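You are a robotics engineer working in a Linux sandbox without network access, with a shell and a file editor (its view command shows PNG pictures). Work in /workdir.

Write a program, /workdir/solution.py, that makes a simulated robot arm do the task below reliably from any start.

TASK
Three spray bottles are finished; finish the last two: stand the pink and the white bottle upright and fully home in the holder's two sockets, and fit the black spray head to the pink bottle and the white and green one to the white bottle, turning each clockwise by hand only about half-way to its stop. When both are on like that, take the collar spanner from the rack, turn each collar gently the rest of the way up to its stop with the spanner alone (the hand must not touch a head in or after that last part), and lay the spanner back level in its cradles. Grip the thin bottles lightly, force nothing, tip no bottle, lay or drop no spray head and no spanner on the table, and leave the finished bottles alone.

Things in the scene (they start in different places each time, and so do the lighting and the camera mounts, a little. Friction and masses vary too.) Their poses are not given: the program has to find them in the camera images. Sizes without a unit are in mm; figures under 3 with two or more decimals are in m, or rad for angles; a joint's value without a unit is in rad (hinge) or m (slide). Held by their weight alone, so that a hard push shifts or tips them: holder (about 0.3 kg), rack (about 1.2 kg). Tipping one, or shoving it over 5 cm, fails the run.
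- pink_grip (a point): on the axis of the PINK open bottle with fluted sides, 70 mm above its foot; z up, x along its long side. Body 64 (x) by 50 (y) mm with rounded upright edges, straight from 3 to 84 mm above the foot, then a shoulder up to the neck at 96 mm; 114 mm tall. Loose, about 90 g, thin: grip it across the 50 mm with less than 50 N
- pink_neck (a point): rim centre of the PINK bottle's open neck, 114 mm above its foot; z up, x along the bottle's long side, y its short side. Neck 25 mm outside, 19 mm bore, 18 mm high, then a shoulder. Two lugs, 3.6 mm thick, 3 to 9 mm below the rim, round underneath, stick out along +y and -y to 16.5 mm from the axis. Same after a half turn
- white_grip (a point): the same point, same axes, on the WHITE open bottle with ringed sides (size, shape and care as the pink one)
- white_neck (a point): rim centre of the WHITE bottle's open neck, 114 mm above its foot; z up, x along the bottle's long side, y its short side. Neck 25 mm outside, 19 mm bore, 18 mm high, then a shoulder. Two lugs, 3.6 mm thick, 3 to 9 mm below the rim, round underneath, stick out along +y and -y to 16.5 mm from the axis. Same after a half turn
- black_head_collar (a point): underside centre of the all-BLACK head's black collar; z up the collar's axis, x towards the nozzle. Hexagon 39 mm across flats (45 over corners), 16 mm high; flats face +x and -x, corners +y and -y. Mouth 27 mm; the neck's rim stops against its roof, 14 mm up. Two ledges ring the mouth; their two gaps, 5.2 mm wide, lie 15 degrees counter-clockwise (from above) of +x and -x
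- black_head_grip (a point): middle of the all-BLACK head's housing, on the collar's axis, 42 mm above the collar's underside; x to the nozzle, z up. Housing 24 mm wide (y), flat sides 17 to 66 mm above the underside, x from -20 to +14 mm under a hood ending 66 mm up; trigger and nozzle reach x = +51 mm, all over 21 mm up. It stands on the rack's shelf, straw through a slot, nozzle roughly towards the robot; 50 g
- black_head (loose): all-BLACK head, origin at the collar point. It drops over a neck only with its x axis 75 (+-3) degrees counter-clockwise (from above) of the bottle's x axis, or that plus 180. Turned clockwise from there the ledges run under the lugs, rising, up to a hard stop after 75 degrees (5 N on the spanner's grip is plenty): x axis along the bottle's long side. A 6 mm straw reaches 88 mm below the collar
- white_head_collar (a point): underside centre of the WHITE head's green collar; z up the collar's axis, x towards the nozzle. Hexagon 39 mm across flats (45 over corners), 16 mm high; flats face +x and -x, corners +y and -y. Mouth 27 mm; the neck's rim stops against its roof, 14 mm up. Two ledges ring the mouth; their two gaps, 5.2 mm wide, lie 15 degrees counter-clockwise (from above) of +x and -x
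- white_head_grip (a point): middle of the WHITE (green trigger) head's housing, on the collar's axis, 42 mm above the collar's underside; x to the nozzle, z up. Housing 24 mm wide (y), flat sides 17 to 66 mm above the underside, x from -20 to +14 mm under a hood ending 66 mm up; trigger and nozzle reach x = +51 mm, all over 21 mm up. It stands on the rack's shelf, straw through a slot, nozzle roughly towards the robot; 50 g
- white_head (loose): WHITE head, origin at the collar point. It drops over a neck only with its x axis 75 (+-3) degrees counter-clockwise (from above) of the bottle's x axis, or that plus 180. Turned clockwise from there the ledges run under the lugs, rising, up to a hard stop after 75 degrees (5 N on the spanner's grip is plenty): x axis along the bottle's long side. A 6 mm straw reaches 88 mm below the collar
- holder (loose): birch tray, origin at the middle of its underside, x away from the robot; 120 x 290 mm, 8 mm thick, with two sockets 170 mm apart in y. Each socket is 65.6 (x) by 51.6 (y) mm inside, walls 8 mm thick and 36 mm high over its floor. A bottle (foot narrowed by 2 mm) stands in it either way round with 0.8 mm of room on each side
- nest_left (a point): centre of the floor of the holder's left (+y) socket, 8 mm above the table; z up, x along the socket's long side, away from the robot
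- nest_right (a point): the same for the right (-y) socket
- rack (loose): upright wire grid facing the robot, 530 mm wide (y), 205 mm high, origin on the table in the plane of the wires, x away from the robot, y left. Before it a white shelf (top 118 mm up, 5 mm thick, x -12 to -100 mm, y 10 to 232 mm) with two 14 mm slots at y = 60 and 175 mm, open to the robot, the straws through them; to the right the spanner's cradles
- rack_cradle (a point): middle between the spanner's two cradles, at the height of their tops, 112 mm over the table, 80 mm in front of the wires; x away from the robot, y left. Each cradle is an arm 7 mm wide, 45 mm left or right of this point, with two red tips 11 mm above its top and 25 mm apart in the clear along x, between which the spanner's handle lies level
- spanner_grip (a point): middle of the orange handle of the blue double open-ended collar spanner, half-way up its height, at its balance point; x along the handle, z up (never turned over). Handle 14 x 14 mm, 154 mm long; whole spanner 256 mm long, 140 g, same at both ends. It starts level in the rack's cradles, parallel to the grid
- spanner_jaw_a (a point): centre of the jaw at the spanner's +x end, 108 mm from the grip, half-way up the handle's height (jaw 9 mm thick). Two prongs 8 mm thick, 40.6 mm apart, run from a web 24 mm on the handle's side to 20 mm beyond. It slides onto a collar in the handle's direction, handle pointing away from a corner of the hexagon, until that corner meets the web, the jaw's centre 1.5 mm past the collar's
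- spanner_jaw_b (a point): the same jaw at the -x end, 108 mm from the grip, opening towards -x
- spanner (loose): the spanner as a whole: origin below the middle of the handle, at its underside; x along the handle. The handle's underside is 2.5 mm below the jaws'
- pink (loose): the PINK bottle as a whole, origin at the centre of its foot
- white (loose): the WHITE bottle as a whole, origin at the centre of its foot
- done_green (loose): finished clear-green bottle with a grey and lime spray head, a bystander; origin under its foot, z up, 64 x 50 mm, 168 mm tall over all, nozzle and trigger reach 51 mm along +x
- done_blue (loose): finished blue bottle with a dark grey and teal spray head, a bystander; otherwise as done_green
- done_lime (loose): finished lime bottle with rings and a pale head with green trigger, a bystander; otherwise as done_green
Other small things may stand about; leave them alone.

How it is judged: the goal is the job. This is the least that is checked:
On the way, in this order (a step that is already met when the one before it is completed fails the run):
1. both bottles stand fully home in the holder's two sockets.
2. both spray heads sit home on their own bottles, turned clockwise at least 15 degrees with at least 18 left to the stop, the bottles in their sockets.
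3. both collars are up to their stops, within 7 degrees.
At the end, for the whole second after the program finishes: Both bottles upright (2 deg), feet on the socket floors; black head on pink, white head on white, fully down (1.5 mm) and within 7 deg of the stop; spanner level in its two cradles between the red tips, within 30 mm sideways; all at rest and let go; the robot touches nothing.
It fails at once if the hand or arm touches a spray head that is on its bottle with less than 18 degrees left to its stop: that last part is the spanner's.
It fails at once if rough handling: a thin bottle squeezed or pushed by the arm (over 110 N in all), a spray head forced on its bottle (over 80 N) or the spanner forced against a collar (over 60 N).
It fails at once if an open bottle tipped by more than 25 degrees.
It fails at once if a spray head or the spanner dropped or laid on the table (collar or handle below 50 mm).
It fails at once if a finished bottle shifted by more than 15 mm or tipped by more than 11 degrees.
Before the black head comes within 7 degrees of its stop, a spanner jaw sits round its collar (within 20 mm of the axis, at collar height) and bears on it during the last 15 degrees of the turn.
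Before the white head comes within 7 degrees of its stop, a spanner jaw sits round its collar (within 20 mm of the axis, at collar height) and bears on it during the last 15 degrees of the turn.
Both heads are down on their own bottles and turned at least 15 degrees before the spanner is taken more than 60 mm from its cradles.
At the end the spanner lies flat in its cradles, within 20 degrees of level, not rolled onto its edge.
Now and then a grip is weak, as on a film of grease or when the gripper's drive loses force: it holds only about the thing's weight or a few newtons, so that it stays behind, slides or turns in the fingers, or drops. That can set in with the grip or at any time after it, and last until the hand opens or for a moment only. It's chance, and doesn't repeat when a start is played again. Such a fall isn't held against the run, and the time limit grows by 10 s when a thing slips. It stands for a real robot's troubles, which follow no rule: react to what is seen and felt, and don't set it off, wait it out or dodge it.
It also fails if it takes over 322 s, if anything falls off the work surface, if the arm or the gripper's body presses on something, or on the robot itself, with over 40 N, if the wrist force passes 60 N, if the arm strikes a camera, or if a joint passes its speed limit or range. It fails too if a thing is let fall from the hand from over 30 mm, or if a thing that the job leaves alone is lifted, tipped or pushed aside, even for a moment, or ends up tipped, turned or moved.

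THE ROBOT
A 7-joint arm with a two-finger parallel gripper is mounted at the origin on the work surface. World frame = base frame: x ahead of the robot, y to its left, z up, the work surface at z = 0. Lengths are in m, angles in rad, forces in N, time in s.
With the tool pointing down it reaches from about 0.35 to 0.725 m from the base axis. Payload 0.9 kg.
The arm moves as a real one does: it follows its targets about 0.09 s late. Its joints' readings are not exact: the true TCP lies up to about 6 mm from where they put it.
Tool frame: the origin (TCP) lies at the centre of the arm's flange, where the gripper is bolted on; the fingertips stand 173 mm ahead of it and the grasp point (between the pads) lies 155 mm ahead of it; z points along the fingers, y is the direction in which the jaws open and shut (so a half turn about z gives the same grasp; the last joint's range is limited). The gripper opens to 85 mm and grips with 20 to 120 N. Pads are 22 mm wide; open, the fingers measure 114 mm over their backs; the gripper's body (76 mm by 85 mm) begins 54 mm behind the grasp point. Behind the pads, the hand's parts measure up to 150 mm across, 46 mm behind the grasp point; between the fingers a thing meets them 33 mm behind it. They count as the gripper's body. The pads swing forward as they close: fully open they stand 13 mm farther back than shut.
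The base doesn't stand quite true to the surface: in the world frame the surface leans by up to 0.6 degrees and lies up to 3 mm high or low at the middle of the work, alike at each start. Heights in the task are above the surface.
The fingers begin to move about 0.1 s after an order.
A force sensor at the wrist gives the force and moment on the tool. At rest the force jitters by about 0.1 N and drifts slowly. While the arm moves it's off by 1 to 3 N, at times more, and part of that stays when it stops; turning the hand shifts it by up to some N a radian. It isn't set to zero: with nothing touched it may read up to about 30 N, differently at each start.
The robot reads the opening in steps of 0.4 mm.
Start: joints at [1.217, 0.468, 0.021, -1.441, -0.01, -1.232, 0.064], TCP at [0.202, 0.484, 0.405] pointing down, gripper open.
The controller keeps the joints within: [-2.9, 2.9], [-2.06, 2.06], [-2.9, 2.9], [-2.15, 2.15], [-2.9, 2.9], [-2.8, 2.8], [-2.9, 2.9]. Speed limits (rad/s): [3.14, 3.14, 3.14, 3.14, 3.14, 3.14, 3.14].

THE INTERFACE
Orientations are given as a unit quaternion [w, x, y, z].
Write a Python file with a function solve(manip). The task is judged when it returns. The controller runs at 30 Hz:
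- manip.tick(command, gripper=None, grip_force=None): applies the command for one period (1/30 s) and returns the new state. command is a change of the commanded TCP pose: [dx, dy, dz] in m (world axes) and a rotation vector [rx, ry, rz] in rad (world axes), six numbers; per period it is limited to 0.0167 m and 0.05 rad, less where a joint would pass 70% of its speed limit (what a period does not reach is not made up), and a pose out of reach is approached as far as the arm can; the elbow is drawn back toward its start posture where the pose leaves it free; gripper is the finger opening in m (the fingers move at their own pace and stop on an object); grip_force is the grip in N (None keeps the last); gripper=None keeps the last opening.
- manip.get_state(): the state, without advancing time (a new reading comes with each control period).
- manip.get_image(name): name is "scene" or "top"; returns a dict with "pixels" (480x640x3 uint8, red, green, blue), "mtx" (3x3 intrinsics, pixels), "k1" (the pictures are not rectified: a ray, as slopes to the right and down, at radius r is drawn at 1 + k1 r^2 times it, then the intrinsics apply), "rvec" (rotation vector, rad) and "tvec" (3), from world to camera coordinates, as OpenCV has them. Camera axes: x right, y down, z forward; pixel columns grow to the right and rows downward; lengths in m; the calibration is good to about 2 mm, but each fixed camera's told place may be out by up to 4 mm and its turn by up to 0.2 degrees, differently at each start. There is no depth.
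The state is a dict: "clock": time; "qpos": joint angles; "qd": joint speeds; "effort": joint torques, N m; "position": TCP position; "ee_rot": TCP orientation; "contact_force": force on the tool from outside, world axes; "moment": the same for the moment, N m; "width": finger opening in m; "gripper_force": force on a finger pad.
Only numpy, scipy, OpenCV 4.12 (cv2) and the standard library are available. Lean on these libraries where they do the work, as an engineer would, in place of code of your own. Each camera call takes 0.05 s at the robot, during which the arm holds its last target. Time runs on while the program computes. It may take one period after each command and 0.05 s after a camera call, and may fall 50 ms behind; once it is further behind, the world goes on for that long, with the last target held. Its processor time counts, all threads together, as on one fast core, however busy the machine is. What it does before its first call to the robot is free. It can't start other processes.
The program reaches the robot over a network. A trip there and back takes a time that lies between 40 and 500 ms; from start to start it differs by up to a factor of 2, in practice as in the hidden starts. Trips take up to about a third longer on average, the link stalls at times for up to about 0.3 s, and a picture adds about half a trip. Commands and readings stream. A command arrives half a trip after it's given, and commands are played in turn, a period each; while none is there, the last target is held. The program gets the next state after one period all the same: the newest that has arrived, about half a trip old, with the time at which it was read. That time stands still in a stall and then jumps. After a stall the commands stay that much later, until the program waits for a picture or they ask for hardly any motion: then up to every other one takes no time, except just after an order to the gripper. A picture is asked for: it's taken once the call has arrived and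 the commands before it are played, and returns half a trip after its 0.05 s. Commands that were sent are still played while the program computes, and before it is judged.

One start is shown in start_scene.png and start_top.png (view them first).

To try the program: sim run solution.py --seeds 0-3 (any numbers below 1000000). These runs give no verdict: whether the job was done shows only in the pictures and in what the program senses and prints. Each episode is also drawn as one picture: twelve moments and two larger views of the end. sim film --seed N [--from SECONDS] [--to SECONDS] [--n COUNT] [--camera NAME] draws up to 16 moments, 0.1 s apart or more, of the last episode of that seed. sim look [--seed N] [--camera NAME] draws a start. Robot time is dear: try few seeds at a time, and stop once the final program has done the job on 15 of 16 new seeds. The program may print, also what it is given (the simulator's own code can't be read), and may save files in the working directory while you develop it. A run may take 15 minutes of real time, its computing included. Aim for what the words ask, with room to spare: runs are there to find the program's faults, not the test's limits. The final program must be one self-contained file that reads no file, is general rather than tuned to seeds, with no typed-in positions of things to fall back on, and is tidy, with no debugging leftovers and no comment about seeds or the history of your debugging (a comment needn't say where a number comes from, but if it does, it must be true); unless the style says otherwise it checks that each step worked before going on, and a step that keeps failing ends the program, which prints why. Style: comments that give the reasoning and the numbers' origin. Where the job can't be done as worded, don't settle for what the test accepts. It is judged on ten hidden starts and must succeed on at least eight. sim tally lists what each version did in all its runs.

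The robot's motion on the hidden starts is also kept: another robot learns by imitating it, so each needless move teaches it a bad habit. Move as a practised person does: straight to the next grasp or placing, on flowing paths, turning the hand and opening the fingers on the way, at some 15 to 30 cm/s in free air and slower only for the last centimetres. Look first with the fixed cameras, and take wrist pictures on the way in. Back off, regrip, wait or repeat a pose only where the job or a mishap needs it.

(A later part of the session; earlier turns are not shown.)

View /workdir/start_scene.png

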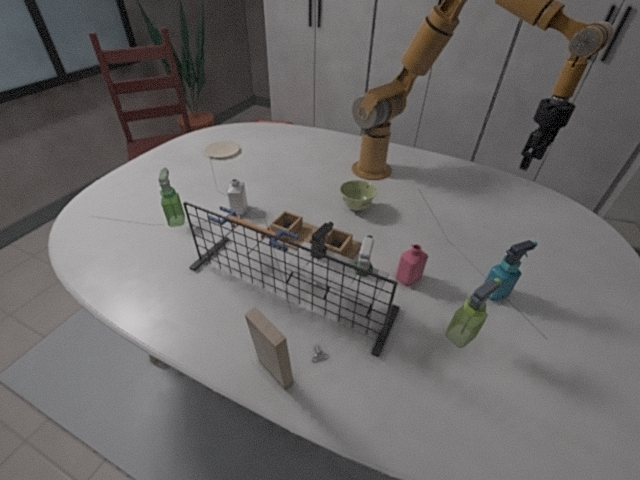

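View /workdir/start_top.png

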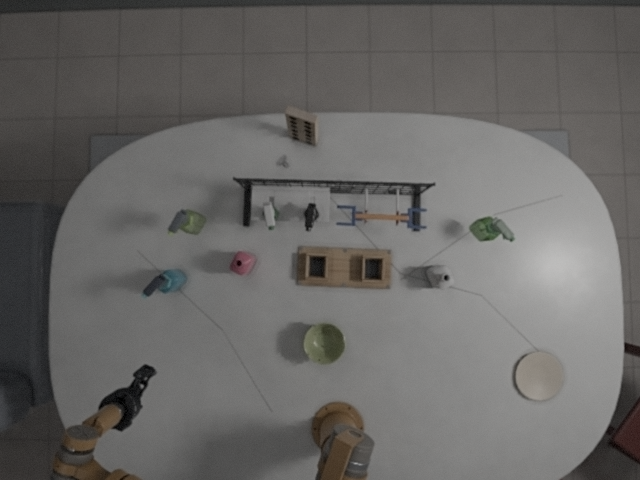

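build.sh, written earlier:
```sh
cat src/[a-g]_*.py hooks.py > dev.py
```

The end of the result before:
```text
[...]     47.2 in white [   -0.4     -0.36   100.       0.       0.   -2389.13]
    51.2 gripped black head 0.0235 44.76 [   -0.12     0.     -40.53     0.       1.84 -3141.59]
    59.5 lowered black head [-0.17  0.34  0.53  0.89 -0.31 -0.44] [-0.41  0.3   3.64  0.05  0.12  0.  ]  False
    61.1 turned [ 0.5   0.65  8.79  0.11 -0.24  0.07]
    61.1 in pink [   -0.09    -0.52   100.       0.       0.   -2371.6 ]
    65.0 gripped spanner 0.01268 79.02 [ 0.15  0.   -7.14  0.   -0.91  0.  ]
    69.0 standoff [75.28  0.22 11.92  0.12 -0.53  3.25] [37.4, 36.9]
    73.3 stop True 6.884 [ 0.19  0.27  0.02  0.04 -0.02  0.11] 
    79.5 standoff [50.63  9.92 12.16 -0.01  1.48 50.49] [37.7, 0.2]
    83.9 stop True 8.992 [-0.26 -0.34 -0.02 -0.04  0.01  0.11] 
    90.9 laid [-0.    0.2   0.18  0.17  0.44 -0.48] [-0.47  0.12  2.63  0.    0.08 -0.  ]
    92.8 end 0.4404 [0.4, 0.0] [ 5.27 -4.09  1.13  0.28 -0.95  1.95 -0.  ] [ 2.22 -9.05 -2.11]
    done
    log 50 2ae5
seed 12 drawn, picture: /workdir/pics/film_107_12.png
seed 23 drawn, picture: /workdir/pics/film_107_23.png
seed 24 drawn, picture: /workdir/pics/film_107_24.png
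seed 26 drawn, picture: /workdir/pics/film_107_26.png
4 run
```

```bash
cd /workdir && wc -l src/*.py && cat src/g_task.py
```

```bash
cd /workdir && cat src/a_head.py src/f_arm.py; cat build.sh hooks.py ed.py
```

```text
   97 src/a_head.py
  206 src/b_fit.py
  102 src/c_shapes.py
   66 src/d_find.py
  202 src/e_world.py
  206 src/f_arm.py
  479 src/g_task.py
 1358 total
# ---------------------------------------------------------------- the job

HEAD_OF = {"pink": "black head", "white": "white head"}
BOTTLE_OF = {head: bottle for bottle, head in HEAD_OF.items()}
SOCKET_Y = {"left socket": 0.085, "right socket": -0.085}
COLLAR_HEIGHT = 0.100               # of a head's origin over its bottle's foot, when home
OPEN_ANGLE = 75 * DEG               # of a head from its stop, where it drops over the lugs
AT_STOP = 4.5 * DEG                 # the pictures show that angle to about 1.5 degrees
AIM = (0, 0.6 * MM, 0)
JAW_REACH = 0.108                   # from the spanner's middle to a jaw's

# height, width, force: where and how each kind of thing is gripped.
# yaw: of the two ways round, the hand takes the one nearer to this; the last joint then stays within its range.
# clear: height of the grasp point at which the open fingers pass over it and its neighbours.
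# carry: height of its origin on the way: some 25 mm to spare, should it slide down in the fingers.
# slip: how far it tends to go in a weak grip: along the pads and down (mm), and in pitch (degrees).
Handling = namedtuple("Handling", "height width force yaw clear carry slip")
HANDLING = {BOTTLE: Handling(0.070, 0.050, 28, 0.0, 0.165, 0.076, (1.5, 12, 2)),
            HEAD: Handling(0.042, 0.024, 45, 0.0, 0.220, 0.236, (2, 10, 10)),
            SPANNER: Handling(0.007, 0.014, 80, 90 * DEG, 0.220, 0.197, (5, 8, 8))}


def hooked(height, wall=-np.inf):
    """A bottle's way into its socket, as pose coordinates at each height.

    The full body begins with a flat step 4 mm above the foot, which catches on the rim unless it is within 0.8 mm,
    and along x the pictures can be out by 2.5 mm. So the bottle leans 8 degrees and its near edge goes in first,
    at 36.5 mm, well clear of the wall. It is drawn back until it feels that wall (the holder yields to under 1 N),
    which lets the far edge pass, the foot's at 31.8 mm and the body's at 27.5 mm. Then it is stood upright."""
    along = np.interp(height / MM, [29.5, 32.2, 36.3], [-2.7, -1.2, 3.3]) * MM
    lean = np.interp(height / MM, [6, 26.5], [0, 8]) * DEG
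    return np.array([max(along, wall - 0.8 * MM), 0, 0, 0, -lean, 0])


class Job:
    def __init__(self, manip):
        self.world = World()
        self.arm = Arm(manip, self.world)
        self.origin = {}

    # ------------------------------------------------------------ looking

    def locate(self, name, guesses, top, scene, sigma, from_both=False):
        """Take the (position, yaw) guess from which the thing's shape fits the two pictures best.

        For a bottle it is the first that fits at all, as the other bottles have the same shape."""
        world, fits = self.world, []
        before = world.belief.snapshot()
        for position, yaw in guesses:
            world.put(name, position, yaw, sigma)
            if name in HEAD_OF:         # or the fit may take a bottle's shadow for its side
                world.anchor(name, top, position)
            above, aside = world.see(top, name, least=0.05), world.see(scene, name)
            if above > 0 and above + aside > 0.25 and (aside > 0.25 or not from_both):
                fits.append((above + aside, world.belief.snapshot()))
            world.belief.restore(before)
            if fits and name in HEAD_OF:
                break
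        if fits:
            world.belief.restore(max(fits, key=lambda fit: fit[0])[1])
        return bool(fits)

    def bottle_guesses(self, name, top):
        """The rack's wires and slots look like bores, so only what is in front of the rack counts."""
        rack = inverse(self.origin["spanner"])
        spots = spot_pink(top) if name == "pink" else spot_white(top)
        return [spot for spot in spots if apply(rack, spot[0])[1] > 0.06][:2]

    def survey(self):
        arm, world = self.arm, self.world
        top, scene = arm.picture("top"), arm.picture("scene")
        world.backdrop = scene

        def find(name, guesses, yaw):
            if not self.locate(name, guesses, top, scene, spread(8, 0.2, 0.1, yaw)):
                raise Failure(f"{name}: it is not to be seen")
            self.origin[name] = world.pose(name)
        holder = spot_holder(top)
        if not holder:
            raise Failure("the holder is not to be seen")
        world.put("holder", *holder[0], spread(6, 0.2, 0.1, 2))
        for name, y in SOCKET_Y.items():
            world.put(name, (0, y, SOCKET_FLOOR), 0.0, np.zeros(6), "holder")
            if not world.see(top, name):
                raise Failure(f"the holder's {name} is not to be seen")
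        find("spanner", spot_spanner(top, CRADLE_TOP), 1.5)
        cradle = self.origin["spanner"]

        def brightness(slot):
            hood = world.pixel(top, slot + (-0.01, 0, 0.066))
            return window(top, hood.astype(int) - 2, np.array([5, 5])).mean()
        slots = [apply(cradle, (along, 0, SHELF_TOP - CRADLE_TOP)) for along in SLOTS_FROM_CRADLE]
        for name, slot in zip(("black head", "white head"), sorted(slots, key=brightness)):
            find(name, [(slot, yaw_of(cradle) + np.pi / 2)], 12)
        for name in HEAD_OF:
            find(name, self.bottle_guesses(name, top), 35)
        self.glance(scene)
        world.see(top, "hand")
        self.origin = {name: world.pose(name) for name in self.origin}

    def glance(self, picture, but=None):
        """Update the hand and what shows of the holder: its empty sockets, open necks and fitted heads."""
        world = self.world
        world.see(picture, "hand")
        covered = {but, *world.carrier.values()}
        showing = [name for name in SHAPES if "holder" in world.groups(name) and name not in covered]
        # A socket that is mostly hidden by the rack can fit in the wrong place, though only poorly.
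        return {name for name in showing if world.see(picture, name, least=0.4 if name in SOCKET_Y else 0.2)}

    def inspect(self, name, *wanted):
        """Look how the held thing sits in the fingers and where the wanted things are.

        Returns how far out the held thing's height may be: zero if everything was seen where it was expected."""
        arm, world = self.arm, self.world
        arm.wait(0.2)
        firm, scene = not arm.weak(), arm.picture("scene")
        if firm and arm.weak():     # the grip gave way just now
            arm.wait(0.4)
            scene = arm.picture("scene")
        seen = self.glance(scene)
        if name == "spanner" or not seen.issuperset(wanted):        # a head's turn shows best from above
            seen |= self.glance(arm.picture("top"))
        if not seen.issuperset(wanted): note('UNSEEN', set(wanted) - seen)
        if not arm.slipped and world.see(scene, name, 4):
            return 0.0 if seen.issuperset(wanted) else 0.5 * MM
        shape, before = SHAPES[name], world.belief.snapshot()
        points = apply(world.own(name), shape.points)
        for scale in (1, 2):
            world.allow_slip(name, *np.multiply(HANDLING[shape].slip, scale))
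            if world.see(scene, name):
                break
        else:
            world.belief.restore(before)
            raise Mishap("it is not seen in the fingers")
        slip = np.linalg.norm(apply(world.own(name), shape.points) - points, axis=1).max()
        note('SLIP', name, arm.slipped, arm.state['gripper_force'], slip * 1e3, world.belief[name] / [MM, MM, MM, DEG, DEG, DEG])
        if slip < 2.5 * MM:         # no more than the fit's own error
            world.belief.restore(before)
        arm.slipped = False
        return 2.5 * MM

    def to_stop(self, head):
        """Angle that a fitted head has left to turn."""
        return wrap(self.world.belief[head][5] - OPEN_ANGLE / 2, np.pi) + OPEN_ANGLE / 2

    # ------------------------------------------------------------ handling

    def pick(self, name, cameras=()):
        """Go and grip a thing; pictures taken there show where it sits between the pads."""
        arm, world, how = self.arm, self.world, HANDLING[SHAPES[name]]
        here, thing = arm.target(), world.pose(name)
        # The fingertips reach 18 mm beyond the grasp point and must stay off the table.
        grip = facing(thing @ frame(max(how.height, 0.021 - thing[2, 3]) * UP), frame(turn=how.yaw * UP))
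        clear = max(how.clear, grip[2, 3] + 0.06)
        legs = [(at_height(here, clear), FAST)] if here[2, 3] < clear else []
        arm.move(*legs, (at_height(grip, clear), FAST), (raised(grip, 0.012), 0.2), (grip, 0.05),
                 opening=(len(legs), how.width + 0.022))
        for _ in range(3):
            q = arm.grip(how.width, how.force)
            pictures = [arm.picture(camera) for camera in cameras] if q is not None else []
            if q is not None and not arm.weak():
                break
            note('REGRIP', arm.state['width'], arm.state['gripper_force'])
            arm.let_go(how.width + 0.016)
            arm.wait(0.35)
        else:
            raise Mishap("the fingers get no firm hold")
        # The pads centre and square the thing between them; along them and in height it stays where it was.
        squared = {1: 0.0, 3: 0.0, 5: np.pi * round(yaw_of(inverse(grip) @ thing) / np.pi)}
        world.hand_over(name, "hand", q, squared, [0.3 * MM, 0.15 * MM, 0.3 * MM, 0.1 * DEG, 0.2 * DEG, 0.2 * DEG])
        arm.slipped = False
        for picture in pictures:
            self.glance(picture)
        note('gripped', name, arm.state['width'], arm.state['gripper_force'], world.belief[name] * 1e3)

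    def carry(self, name, goal, hover=None):
        """Lift the held thing straight up, take it over the goal and, if asked, down to a height above it."""
        arm, tool, height = self.arm, self.world.own(name), HANDLING[SHAPES[name]].carry
        legs = [(at_height(arm.target(tool), height), 0.2), (at_height(goal, height), FAST)]
        arm.move(*legs, *([] if hover is None else [(raised(goal, hover), 0.15)]), tool=tool)

    def insert(self, name, home, stretches, doubt, correction, tries, way=straight):
        """Lower the held thing to home(). Where it catches, ease off, move as correction() says, and go on.

        Returns the pose it came to (None if it kept catching) and whether it was felt to arrive."""
        arm, offset = self.arm, np.eye(4)
        for count in range(tries):
            tool, goal = self.world.own(name), home() @ offset
            borne = arm.lower(goal, tool, stretches, doubt, way)
            note('lowered', name, coordinates(inverse(goal) @ arm.actual(tool)) * 1e3, arm.wrench(), 'weak' * arm.weak(), borne is None)
            if borne is None or borne[2] < 3 * MM + doubt:
                return at_height(goal, arm.actual(tool)[2, 3]), borne is not None
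            offset = offset @ correction(borne, arm.ease_off(tool), count)
            self.world.belief.loosen("holder", spread(0.5, 0, 0, 0.3))
            arm.slipped |= borne[2] > 0.05
            doubt = self.inspect(name) if arm.slipped else max(doubt, 0.7 * MM)
        return None, False

    def lay_down(self, name, goal, doubt):
        """Lower the held thing onto its place on the table or the rack and let go."""
        arm, world = self.arm, self.world
        tool = world.own(name)
        borne = arm.lower(goal, tool, [Stretch(0.08, 0.015, 0.015), touchdown(0.04)] if doubt else [touchdown(0.04)], doubt)
        note('laid', coordinates(inverse(goal) @ arm.actual(tool)) * 1e3, arm.wrench())
        if borne is not None and borne[2] > 4 * MM + doubt:
            arm.ease_off(tool)
            arm.slipped = True
            raise Mishap("it catches above its place")
        world.hand_over(name, None, arm.state["qpos"], {2: goal[2, 3], 3: 0, 4: 0}, spread(2, 0.3, 0.2, 1))
        arm.let_go(HANDLING[SHAPES[name]].width + 0.02)

    def settle_in(self, name, carrier, height, q=None):
        """A bottle stands in its socket, or a head on its bottle, with 0.8 to 1 mm of room."""
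        world = self.world
        world.hand_over(name, carrier, q, {2: height, 3: 0, 4: 0}, spread(0.3, 0.15, 0.15, 0.4))
        note('in', carrier, world.belief[name] * 1e3)
        world.confine(name, [0, 1], [0, 0], [0.5 * MM] * 2)
        if name in HEAD_OF:
            world.confine(name, [5], [np.pi * round(world.belief[name][5] / np.pi)], [1.5 * DEG])

    # ------------------------------------------------------------ the steps

    def seat(self, name, socket, cameras):
        arm, world = self.arm, self.world
        if world.carrier[name] == socket:
            return
        self.pick(name, cameras)
        aim, shifts = np.array(AIM), []

        def home():
            return facing(world.pose(socket), arm.target(world.own(name))) @ frame(aim)

        def away(borne, side, count):
            """A peg moves away from where it bears: on the far edge, on a long side, or else on the near edge."""
            x, y, _ = side / MM
            across = np.interp(y, [-14, -6, 6, 14], [1.1, 0, 0, -1.1])
            shifts.append(MM * np.array((-1.5, 0, 0) if x > 15 else (0 if abs(y) > 18 else 1.5, across, 0)))
            drawn = borne[0] if borne[2] < 0.0335 else 0.0      # with the near edge in, the socket has come along
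            return frame(shifts[-1] + (drawn, borne[1], 0))
        # The foot meets the rim 40 mm above the floor. While it draws the holder, the walls' friction can reach 7 N.
        stretches = [Stretch(0.08, 0.0385, 0.0267, force=9.0, lead=1.7 * MM), touchdown(0.04)]
        for _ in range(3):
            self.carry(name, home() @ pose_from(hooked(HANDLING[BOTTLE].carry)))
            down, felt = self.insert(name, home, stretches, self.inspect(name), away, 2, hooked)
            if down is not None:
                break
            # Catches shift the holder, so that only the first says how far out the aim was. Uncover it and look anew.
            aim += shifts[-2]
            self.carry(name, frame((0, 2 * SOCKET_Y[socket], 0)) @ home())
            world.belief.loosen("holder", spread(4, 0, 0, 2))
            self.glance(arm.picture("top"))
        else:
            raise Mishap("it will not go into its socket")
        world.belief.loosen("holder", spread(1.2, 0, 0, 2.5))
        self.settle_in(name, socket, 0.0, arm.state["qpos"])
        arm.let_go(0.072)
        if not felt:
            raise Mishap("it was not felt to reach the floor")
        if all(world.carrier[bottle] in SOCKET_Y for bottle in HEAD_OF):
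            self.glance(arm.picture("top"))     # the other neck has swung with the holder

    def fit(self, bottle):
        arm, world, name = self.arm, self.world, HEAD_OF[bottle]
        on_bottle = world.carrier[name] == bottle
        if on_bottle and self.to_stop(name) < 52 * DEG:
            return
        start = world.pose(name)
        self.pick(name)

        def closed():
            """The head at its stop, the way round that needs the shorter turn of the hand."""
            return facing(world.pose(bottle) @ frame(COLLAR_HEIGHT * UP), start @ level((0, 0, 0), -OPEN_ANGLE / 2))

        def home():
            return closed() @ level((0, 0, 0), OPEN_ANGLE)

        def towards(borne, side, count):
            """A cap moves towards where it bears on the rim. Lower down it is on the lugs: try turns either way."""
            if borne[2] > 0.05:
                return np.eye(4)
            if borne[2] > 0.0125:
                return frame(1.1 * MM * side / np.linalg.norm(side))
            return level((0, 0, 0), (-1) ** count * min(count + 1, 4) * 2.5 * DEG)
        if on_bottle:
            down, felt = arm.target(world.own(name)), True
        else:
            self.carry(name, home())
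            doubt = self.inspect(name, bottle)
            # The straw enters 102 mm above home, the mouth at 14 mm, the ledges pass the lugs from 11 mm.
            stretches = [Stretch(0.08, 0.103, 0.101), Stretch(0.12, 0.0152, 0.0095), touchdown(0.012)]
            down, felt = self.insert(name, home, stretches if doubt else stretches[1:], doubt, towards, 6)
            if down is None:
                raise Mishap("it will not go over the neck")
            world.belief.loosen("holder", spread(0.3, 0, 0, 0.1))
        tool = world.own(name)
        half_way = level(down[:3, 3] + 0.5 * MM * UP, yaw_of(closed()) + OPEN_ANGLE / 2)
        arm.move((raised(down, 0.5 * MM), 0.02), (half_way, 0.02, 0.6), tool=tool, smooth=0.25)
        arm.let_go(0.046)
        note('turned', arm.wrench())
        world.belief.loosen(bottle, spread(0.4, 0, 0, 0.7))
        self.settle_in(name, bottle, COLLAR_HEIGHT, arm.state["qpos"])
        world.belief.reset(name, np.r_[world.belief[name][:5], yaw_of(inverse(world.pose(bottle)) @ half_way)], spread(0.5, 0.2, 0.2, 1.5))
        if not felt:
            raise Mishap("it was not felt to go home")
        # Had the head not run freely, the holder would have turned with it and the other bottle would be elsewhere.
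        if len(self.glance(arm.picture("scene"))) < 2:
            raise Mishap("it is not seen where it should be")

    def tighten(self, bottle):
        """Slide a jaw onto the collar, turn until the stop is felt, and draw it off."""
        arm, world, name = self.arm, self.world, HEAD_OF[bottle]
        # Of the hexagon's corners, take the one from which the handle swings on the holder's outer side, within
        # the arm's reach and clear of the rack: it ends 90 (left) or 210 (right) degrees from straight ahead.
        ending = yaw_of(world.pose("holder")) + (90 if world.carrier[bottle] == "left socket" else 210) * DEG
        corner = wrap(ending + self.to_stop(name) - yaw_of(world.pose(name)))
        corner = 30 * DEG + 60 * DEG * round((corner - 30 * DEG) / (60 * DEG))
        under_nozzle = abs(corner) < 60 * DEG

        def jaw(out, turned=0.0, aside=0.0):
            """Jaw at the collar's mid-height, x along the handle, drawn out from the collar's axis."""
            head = world.pose(name)
            return level(head[:3, 3] + 0.008 * UP, yaw_of(head) + corner - turned) @ frame((out, aside, 0))
        spanner = arm.target(world.own("spanner"))
        end = inverse(spanner) @ facing(spanner, jaw(0)) @ frame((-JAW_REACH, 0, 0.007))
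        ready = 0.075 if under_nozzle else 0.045        # the prongs come down clear of hood and nozzle
        self.carry("spanner", jaw(ready) @ inverse(end), 0.012)
        for _ in range(4):
            doubt = self.inspect("spanner", name)
            if arm.weak():
                raise Mishap("the grip on it is too weak to work with")
            tool = world.own("spanner") @ end
            if doubt > MM:      # it may have shifted in the fingers: line it up and look once more
                arm.move((raised(jaw(ready), 0.012), 0.1), tool=tool, smooth=0.3)
                continue
            note('standoff', coordinates(inverse(jaw(0)) @ arm.target(tool)) * 1e3, [float(round(self.to_stop(h) / DEG, 1)) for h in HEAD_OF.values()])
            arm.tare()
            # The prongs meet the flats 31 mm out. 0.3 N m at the wrist is about what slides the holder.
            if arm.move((jaw(0.039), 0.08), (jaw(0.024), 0.025), (jaw(0.002), 0.04), tool=tool, smooth=0.3,
                        stop=lambda: np.linalg.norm(arm.wrench()[3:5]) > 0.3 or arm.slipped):
                break
            note('JAW BLOCKED', arm.wrench())
            arm.move((jaw(ready), 0.06), tool=tool, smooth=0.3)
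            world.belief.loosen("holder", spread(4, 0, 0, 2))
            arm.slipped = True
        else:
            raise Mishap("its jaw will not go on the collar")
        remaining = self.to_stop(name)

        def turned():
            return wrap(yaw_of(jaw(0)) - yaw_of(arm.actual(tool)))

        def stop_felt():
            """The collar runs freely, and the holder gives way at 0.2 N m. The reading drifts as the hand turns."""
            if turned() < remaining + 3 * DEG:
                arm.zero += 0.15 * arm.wrench(1)
            return arm.wrench()[5] > 0.1
        # The play of the jaw on the collar and of the bottle in its socket adds about 8 degrees.
        felt = not arm.move((jaw(0.002, remaining + 5 * DEG), 0.02, 0.5), (jaw(0.002, remaining + 20 * DEG), 0.02, 0.12),
                            tool=tool, smooth=0.3, stop=stop_felt)
        note('stop', felt, (turned() - remaining) / DEG, arm.wrench(), 'weak' * arm.weak())
        slack = turned() - 4 * DEG
        away = jaw(0.064, slack, 0.025) if under_nozzle else jaw(0.043, slack)
        legs = (jaw(0.002, slack), 0.02, 0.3), (jaw(0.038, slack), 0.07), (away, 0.1)
        at_stop = felt and turned() > remaining + 3 * DEG
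        gained = remaining if at_stop else np.clip(turned() - 8 * DEG, 0, remaining)
        world.belief.assign(name, lambda: world.belief[name] - [0, 0, 0, 0, 0, gained], [name], spread(0.5, 0, 0, 2 if at_stop else 16))
        world.belief.loosen(bottle, spread(0.4, 0, 0, 0.5))
        world.belief.loosen("holder", spread(2.5, 0, 0, 1.5) * (1 if felt else 3))
        arm.move(*legs, tool=tool, smooth=0.3)

    def in_cradles(self):
        x, y, z, _, _, yaw = coordinates(inverse(self.origin["spanner"]) @ self.world.pose("spanner"))
        return abs(x) < 0.02 and abs(y) < 0.008 and abs(z) < 0.004 and abs(wrap(yaw, np.pi)) < 8 * DEG

    def use_spanner(self, bottles):
        arm, world = self.arm, self.world
        heads = [HEAD_OF[bottle] for bottle in bottles]

        def loose():
            return [bottle for bottle in bottles if self.to_stop(HEAD_OF[bottle]) > AT_STOP]
        if not loose() and self.in_cradles():
            return
        self.pick("spanner")
        for _ in range(9):
            if loose():
                self.tighten(loose()[0])
                continue
            cradle = facing(self.origin["spanner"], arm.target(world.own("spanner")))
            self.carry("spanner", cradle, 0.03)
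            doubt = self.inspect("spanner", *heads)
            if not loose():
                break
        else:
            raise Failure("a collar does not come up to its stop")
        self.lay_down("spanner", cradle, doubt)
        arm.move((raised(arm.target(), 0.1), 0.2))
        scene = arm.picture("scene")
        seen = world.see(scene, "spanner")
        note('end', seen, [float(round(self.to_stop(h) / DEG, 1)) for h in heads], world.belief['joints'] * 1e3, world.belief['table'] * 1e3)
        if not seen or not self.in_cradles():
            raise Mishap("it is not seen in its cradles")

    # ------------------------------------------------------------ mishaps

    def put_back(self, name):
        """Return the held thing to where it started, to be gripped afresh."""
        goal = facing(self.origin[name], self.arm.target(self.world.own(name))) if SHAPES[name] is not HEAD else self.origin[name]
        self.carry(name, goal, 0.035 if name == "spanner" else None)
        try:
            doubt = self.inspect(name)
        except Mishap:
            doubt = 0.025       # then it has to be felt for
        self.lay_down(name, goal, doubt)

    def find_again(self, name):
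        """Take the hand out of both cameras' way and see what has become of a thing and of the holder."""
        arm, world = self.arm, self.world
        arm.let_go(HANDLING[SHAPES[name]].width + 0.02)
        here = arm.target()
        aside = level((0.35, -0.25 * np.sign(self.origin[name][1, 3]), 0.26), wrap(yaw_of(here), np.pi) / 2)
        arm.move((at_height(here, max(here[2, 3], 0.24)), 0.15), (aside, FAST))
        arm.wait(0.2)
        top, scene = arm.picture("top"), arm.picture("scene")
        del world.carrier[name]
        for position, yaw in spot_holder(top)[:1]:
            world.put("holder", position, yaw, spread(5, 0.2, 0.1, 2))
        self.glance(top, but=BOTTLE_OF.get(name))       # its neck may be under the head
        self.glance(scene, but=BOTTLE_OF.get(name))
        if name in HEAD_OF:
            guesses, sigma = self.bottle_guesses(name, top), spread(8, 18, 0.1, 35)
            places = [(socket, 0.0) for socket in SOCKET_Y if socket not in world.carrier.values()]
        elif name == "spanner":
            guesses, sigma = spot_spanner(top, CRADLE_TOP) + spot_spanner(top, 0.0), spread(8, 4, 0.1, 1.5)
            places = []
        else:
            neck, shelf = world.pose(BOTTLE_OF[name]), self.origin[name]
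            guesses = [(shelf[:3, 3], yaw_of(shelf)), (neck[:3, 3] + 0.105 * UP, wrap(yaw_of(neck), np.pi) + 235 * DEG)]
            sigma, places = spread(6, 6, 0.1, 15), [(BOTTLE_OF[name], COLLAR_HEIGHT)]
        if not self.locate(name, guesses, top, scene, sigma, from_both=True):
            raise Failure(f"{name}: it has fallen and does not stand or lie where the hand can take it up again")
        note('FOUND', name, world.belief[name] * 1e3)
        for carrier, height in places:
            x, y, z = apply(inverse(world.pose(carrier)), world.pose(name)[:3, 3])
            if np.hypot(x, y) < 0.015 and z < height + 0.005:
                self.settle_in(name, carrier, height)

    def persist(self, name, step, *arguments):
        for _ in range(4):
            try:
                return step(*arguments)
            except Mishap as mishap:
                note(f"MISHAP {name}: {mishap}")
            if self.arm.held_width is not None:
                try:
                    self.put_back(name)
                except Mishap as mishap:
                    note(f"MISHAP {name}, being put back: {mishap}")
                    if self.arm.held_width is not None:
                        raise Failure(f"{name}: there is no safe place to let go of it") from None
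            self.find_again(name)
        raise Failure(f"{name}: four tries have failed")

    def run(self):
        self.survey()
        left, right = sorted(HEAD_OF, key=lambda name: -self.origin[name][1, 3])
        self.persist(left, self.seat, left, "left socket", ("top", "scene"))
        self.persist(right, self.seat, right, "right socket", ("top",))
        # The inner head goes first, so that no straw has to pass over the other head.
        for bottle in sorted(HEAD_OF, key=lambda name: self.origin[HEAD_OF[name]][1, 3]):
            self.persist(HEAD_OF[bottle], self.fit, bottle)
        self.persist("spanner", self.use_spanner, (right, left))


def solve(manip):
    try:
        Job(manip).run()
        print("done")
    except Failure as failure:
        print("stopped:", failure)
```

```text
"""Finish two spray bottles: seat them in the holder, fit their heads, tighten them with the spanner."""
from collections import namedtuple
from functools import lru_cache

import cv2
import numpy as np
from scipy.spatial import ConvexHull

cv2.setNumThreads(1)
MM = 1e-3
DEG = np.pi / 180
ACROSS, UP = np.eye(3)[1:]


class Failure(Exception):
    """A step could not be made to work; the text says why."""


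# ---------------------------------------------------------------- frames

def frame(position=(0, 0, 0), turn=(0, 0, 0)):
    """4x4 pose from a position and a rotation vector."""
    pose = np.eye(4)
    pose[:3, :3] = cv2.Rodrigues(np.array(turn, float))[0]
    pose[:3, 3] = position
    return pose


def apply(pose, points):
    return np.asarray(points) @ pose[:3, :3].T + pose[:3, 3]


def inverse(pose):
    return np.linalg.inv(pose)


def turn_of(pose):
    """Rotation vector of a pose that is turned by well under half a turn."""
    sines = np.array([pose[2, 1] - pose[1, 2], pose[0, 2] - pose[2, 0], pose[1, 0] - pose[0, 1]]) / 2
    return sines / np.sinc(np.arctan2(np.linalg.norm(sines), (np.trace(pose[:3, :3]) - 1) / 2) / np.pi)


def pose_from(c):
    """Pose from coordinates (x, y, z, lean about x, lean about y, yaw); the lean is about the thing's own axes."""
    return frame(c[:3], (0, 0, c[5])) @ frame(turn=(c[3], c[4], 0))


def coordinates(pose, near_yaw=0.0):
    yaw = np.arctan2(pose[1, 0] - pose[0, 1], pose[0, 0] + pose[1, 1])
    return np.r_[pose[:3, 3], turn_of(frame(turn=-yaw * UP) @ pose)[:2], near_yaw + wrap(yaw - near_yaw)]


def level(position, yaw):
    return frame(position, yaw * UP)


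def raised(pose, height):
    return frame(height * UP) @ pose


def at_height(pose, height):
    return raised(pose, height - pose[2, 3])


def facing(pose, other):
    """The pose or its half turn, whichever points more the other's way."""
    return pose if pose[:3, 0] @ other[:3, 0] > 0 else pose @ level((0, 0, 0), np.pi)


def yaw_of(pose):
    return coordinates(pose)[5]


def wrap(angle, period=2 * np.pi):
    return (angle + period / 2) % period - period / 2


# The arm's chain, fitted to its own joint and TCP readings: each joint's axis and the link after it.
SHOULDER_HEIGHT = 0.2548
CHAIN = [((0, 0, 1), (0, 0, 0)), ((0, 1, 0), (0, 0.0707, 0.4408)), ((0, 0, 1), (0, 0, 0)),
         ((0, -1, 0), (0, -0.0562, 0.3432)), ((0, 0, 1), (0, 0, 0)),
         ((0, -1, 0), (0, -0.0436, 0.129)), ((0, 0, 1), (0, 0, 0))]


def link_frames(q):
    """Pose at the far end of each link; the last one is the flange."""
    pose, poses = frame((0, 0, SHOULDER_HEIGHT)), []
    for angle, (axis, link) in zip(q, CHAIN):
        pose = pose @ frame(turn=np.multiply(axis, angle))
        pose[:3, 3] += pose[:3, :3] @ link
        poses.append(pose)
    return poses


GRIP = frame((0, 0, 0.155), (0, np.pi, 0))      # from the flange to the grasp point, z up, jaws along y


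# ---------------------------------------------------------------- moving

PERIOD = 1 / 30
START_JOINTS = [1.217, 0.468, 0.021, -1.441, -0.01, -1.232, 0.064]
FAST, TURN_SPEED = 0.27, 1.2        # m/s and rad/s in free air
CREEP, ACCELERATION = 0.005, 0.3
NO_TOOL = np.eye(4)


# A reading answers a command some 0.4 s later and contact builds up 10 to 15 N per mm. So a thing is lowered at
# `speed` only down to the height `begin`. From there, until the readings show that `end` has been passed, it creeps,
# the command leading them by no more than `lead`; an upward `force` means that it is borne up.
Stretch = namedtuple("Stretch", "speed begin end force lead", defaults=(2.0, 1.5 * MM))


def touchdown(speed):
    return Stretch(speed, 1.2 * MM, -3 * MM, lead=0.9 * MM)


def straight(height, wall):
    return np.zeros(6)


class Mishap(Exception):
    """A step went wrong in a way that another try may put right."""


def wrench_of(states):
    return np.array([np.r_[s["contact_force"], s["moment"]] for s in states])


class Arm:
    """Moves the hand in the table's frame, making up for the joints' errors as the world estimates them."""

    def __init__(self, manip, world):
        self.manip, self.world = manip, world
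        self.history = [manip.get_state()]
        self.command = link_frames(START_JOINTS)[-1]
        self.opening = self.grip_force = None
        self.held_width = None          # while something is gripped
        self.slipped = False            # the grip has been weak since this was last cleared
        self.zero = np.zeros(6)

    @property
    def state(self):
        return self.history[-1]

    def record(self, state):
        if state["clock"] > self.state["clock"]:
            self.history = self.history[-90:] + [state]
        self.slipped |= self.weak()

    def weak(self):
        return self.held_width is not None and self.state["gripper_force"] < 0.7 * self.grip_force

    def tick(self, change=np.zeros(6)):
        self.record(self.manip.tick(change, self.opening, self.grip_force))
        if self.held_width is not None and (self.state["width"] < self.held_width - 5 * MM
                                            or max(s["gripper_force"] for s in self.history[-4:]) < 0.05):
            self.held_width = None
            raise Mishap("it has slipped out of the fingers")

    def wait(self, seconds):
        for _ in range(round(seconds / PERIOD)):
            self.tick()

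    def picture(self, name):
        """A picture with the joints' readings at its moment, about a third of the call's time before the call returns."""
        image, before = self.manip.get_image(name), self.state["clock"]
        self.record(self.manip.get_state())
        picture = Picture(name, image)
        picture.q = self.state["qpos"] - self.state["qd"] * min((self.state["clock"] - before) / 3, 0.15)
        picture.opening = self.state["width"]
        flange = link_frames(self.state["qpos"])[-1]
        if np.linalg.norm(apply(flange, GRIP[:3, 3]) - apply(self.command, GRIP[:3, 3])) > 4 * MM > 0.3 * np.abs(self.state["qd"]).max():
            note('resync', (flange - self.command)[:3, 3] * 1e3)
            self.command = flange       # the controller has cut a command short, as it does at the edge of its reach
        return picture

    def grip(self, width, force):
        """Close on a thing; returns the joints' readings as the pads met it, or None if their hold is weak.

        The order stops 8 mm short of the thing's width, so that a lost thing shows but is not pinched anew."""
        self.opening, self.grip_force = width - 8 * MM, force
        touch = None
        for _ in range(45):
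            self.tick()
            if touch is None and self.state["gripper_force"] > 3:
                touch = self.state["qpos"]
            if self.state["gripper_force"] > 0.8 * force and abs(self.state["width"] - width) < 3 * MM:
                self.held_width = self.state["width"]
                return touch
        if abs(self.state["width"] - width) > 3 * MM:
            raise Mishap("the fingers do not close on it as they should")
        return None

    def let_go(self, opening):
        self.opening, self.held_width = opening, None
        self.wait(0.25)

    def error(self):
        """(shift, rotation) from the flange pose that the joints report to the true one."""
        q = self.state["qpos"]
        told, true = link_frames(q)[-1], link_frames(q + self.world.belief["joints"])[-1]
        return true[:3, 3] - told[:3, 3], true[:3, :3] @ told[:3, :3].T

    def actual(self, tool=NO_TOOL):
        """Where the last reading puts the grasp point, or a frame `tool` fixed to it."""
        return self.world.pose("hand", self.state["qpos"]) @ tool

    def target(self, tool=NO_TOOL):
        """Where the commands so far put it."""
        shift, rotation = self.error()
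        flange = frame(self.command[:3, 3] + shift)
        flange[:3, :3] = rotation @ self.command[:3, :3]
        return inverse(self.world.table()) @ flange @ GRIP @ tool

    def step(self, pose, tool):
        shift, rotation = self.error()
        flange = self.world.table() @ pose @ inverse(GRIP @ tool)
        flange[:3, 3] -= shift
        flange[:3, :3] = rotation.T @ flange[:3, :3]
        change = np.r_[flange[:3, 3] - self.command[:3, 3], turn_of(flange @ inverse(self.command))]
        self.command = flange
        self.tick(change)

    def move(self, *legs, tool=NO_TOOL, smooth=0.45, stop=None, opening=None):
        """One flowing motion through legs of (pose, speed[, turn speed]), corners rounded over `smooth` seconds.

        Ends early, returning False, once stop() is true. `opening` is (leg, width): set the fingers from that leg on."""
        points, times = [coordinates(self.target(tool))], [0.0]
        for pose, speed, *turn_speed in legs:
            points.append(coordinates(pose, points[-1][5]))
            change = points[-1] - points[-2]
            times.append(times[-1] + max(np.linalg.norm(change[:3]) / speed, 1e-3,
                                         np.linalg.norm(change[3:]) / (turn_speed or [TURN_SPEED])[0]))
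        kernel = np.hanning(round(smooth / PERIOD) + 2)[1:-1]
        clock = np.arange(2 - len(kernel), np.ceil(times[-1] / PERIOD) + len(kernel)) * PERIOD
        path = [np.convolve(np.interp(clock, times, c), kernel / kernel.sum(), "valid") for c in np.transpose(points)]
        for count, point in enumerate(np.transpose(path)):
            if opening and count * PERIOD - smooth / 2 >= times[opening[0]]:
                self.opening = opening[1]
            self.step(pose_from(point), tool)
            if stop and stop():
                return False
        return True

    def wrench(self, count=3):
        """Mean force and moment of the last readings, less the zero."""
        return wrench_of(self.history[-count:]).mean(0) - self.zero

    def tare(self):
        self.zero = wrench_of(self.history[-5:]).mean(0)

    def lower(self, goal, tool, stretches, doubt, way=straight):
        """Lower `tool` onto `goal` until it is borne up. If its height is in doubt by some mm, it creeps that much
        longer at both ends of each stretch and takes the last one slowly.

        way(height, wall) gives the pose coordinates by which it keeps off the straight line down; `wall` is the x at
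        which something was first felt to push it along x. Returns its coordinates relative to the goal where it was
        borne up, or None if it met nothing."""
        start = coordinates(inverse(goal) @ self.target(tool))
        height, pace, trim, wall = start[2], 0.0, np.zeros(2), -np.inf
        start -= way(height, wall)
        self.tare()
        for count in range(900):
            now = coordinates(inverse(goal) @ self.actual(tool))
            longer = doubt + (5 * MM if self.wrench(2)[2] > 1.5 else 0)     # never speed up against a force
            stretch = next((stretch for stretch in stretches if now[2] >= stretch.end - longer), None)
            if stretch is None:
                break
            begin = stretch.begin + doubt
            # The force reading is steady at a creep, so that even a thing that slides in a weak grip is felt.
            limit = 10.0 if now[2] > begin else 0.7 if self.weak() else stretch.force
            if self.wrench(2)[2] > limit:
                self.step(raised(self.target(tool), now[2] - height), tool)
                return now
            if now[2] > begin:
                self.zero += 0.1 * self.wrench(1)
            elif wall == -np.inf and goal[:3, 0] @ np.cross(UP, self.wrench()[3:]) > 0.075:     # 0.35 N at the foot
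                wall = now[0]; note('wall', now[:3] * 1e3, self.wrench())
            if count > 18 and np.abs(self.wrench()[:2]).max() < 1:      # the joints' friction leaves it 0.5 mm off
                trim = np.clip(trim - (now - way(now[2], wall))[:2] * PERIOD, -MM, MM)
            speed = min(stretch.speed, 0.01) if doubt and stretch is stretches[-1] else stretch.speed
            pace = min(pace + ACCELERATION * PERIOD, speed, CREEP + np.sqrt(ACCELERATION * max(height - begin, 0)))
            ahead = max(height - pace * PERIOD, min(height, min(now[2], begin) - stretch.lead))
            pace, height = (height - ahead) / PERIOD, ahead
            point = way(height, wall) + start * (1 + np.cos(np.pi * min(count / 7, 1))) / 2     # lines up as it sets off
            self.step(goal @ pose_from(np.r_[point[:2] + trim, height, point[3:]]), tool)
        return None

    def ease_off(self, tool):
        """Rise 10 mm from a catch. Returns where it bore, seen from `tool`, in the tool's axes."""
        since, caught = self.state["clock"] - 0.05, self.actual(tool)
        lever = (self.actual(inverse(GRIP)) - caught)[:3, 3]
        # The elbow sticks longest as the joints reverse, which would swing the hand 2 mm towards the base.
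        outward = 1.5 * MM * caught[:3, 3] / np.linalg.norm(caught[:3, 3])
        self.move((frame(outward + 0.004 * UP) @ caught, 0.04), (frame(outward + 0.01 * UP) @ caught, 0.04), tool=tool, smooth=0.1)
        self.wait(0.3)
        pulse = wrench_of([s for s in self.history if s["clock"] >= since]) - self.zero
        moment = pulse[:, 2] @ (pulse[:, 3:] + np.cross(lever, pulse[:, :3])) / (pulse[:, 2] @ pulse[:, 2])
        self.slipped |= pulse[:, 2].max() > 0.6 * self.grip_force       # enough to push it up between the pads
        note('caught', caught[:3, :3].T @ [-moment[1], moment[0], 0] * 1e3, pulse[:, 2].max())
        return caught[:3, :3].T @ [-moment[1], moment[0], 0]


cat src/[a-g]_*.py hooks.py > dev.py

# ======== dev hooks
import pickle as _pk, time as _tm, traceback as _tb
np.set_printoptions(precision=2,suppress=True,linewidth=200)
_L={'states':[],'pics':[],'notes':[],'fits':[]};_M=[None]
def note(*a):
    t=_M[0].get_state()['clock'];s=' '.join(('%.4g'%x if isinstance(x,float) else str(x)) for x in a)
    _L['notes'].append((t,s));print('%.1f'%t,s)
class _Rec:
    def __init__(s,m): s.m=m
    def get_state(s): return s.m.get_state()
    def tick(s,c,g=None,f=None):
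        r=s.m.tick(c,g,f);_L['states'].append((np.array(c),g,r));return r
    def get_image(s,n):
        im=s.m.get_image(n);_L['pics'].append((n,im,s.m.get_state()));return im
_pic=Arm.picture
def _p(self,n):
    p=_pic(self,n);p.idx=len(_L['pics'])-1;return p
Arm.picture=_p
def trace(self,p,name,m,start,ok):
    su,d=self.belief.last;su=su/np.array([1,1,DEG])[:len(su)]
    _L['fits'].append(dict(t=_M[0].get_state()['clock'],cam=p.name,name=name,ok=ok,q=m.quality,su=su,d=d,sd=np.sqrt(np.diag(m.cov)),seen=m.seen,synth=getattr(m,'synth',m.seen*0),pixel=m.pixel,start=start,turn=m.turn,carrier=dict(self.carrier),npic=p.idx,qpos=p.q,opening=p.opening,poses={n:self.pose(n,p.q) for n in self.carrier if n in SHAPES},view=self.view(p),centre=m.shape.centre))
_solve=solve
def solve(manip):
    _M[0]=manip
    try: _solve(_Rec(manip))
    except BaseException: print(_tb.format_exc()[-600:])
    on=False;ref=0
    for c,g,r in _L['states']:
        f=r['gripper_force']
        if g is None or g>r['width']-.002: ref=0;on=False;continue
        w=ref>20 and f<.7*ref;ref=max(ref,f)
        if w!=on: print('  WEAK' if w else '  firm','at %.2f %.1f of %.1f'%(r['clock'],f,ref))
        on=w
    import hashlib
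    key=hashlib.md5(np.array(_L['pics'][0][1]['tvec']).tobytes()).hexdigest()[:4]
    i=0
    while True:
        try: f=open(f'data/r{i}.pkl','xb');break
        except FileExistsError: i+=1
    _pk.dump(_L,f);f.close();print('log',i,key)
def sub(f,a,b,n=1):
    s=open(f).read();assert s.count(a)>=1,(f,a);open(f,'w').write(s.replace(a,b) if n==0 else s.replace(a,b,n))
A,B,C,D,E_,F,G='src/a_head.py','src/b_fit.py','src/c_shapes.py','src/d_find.py','src/e_world.py','src/f_arm.py','src/g_task.py'
```

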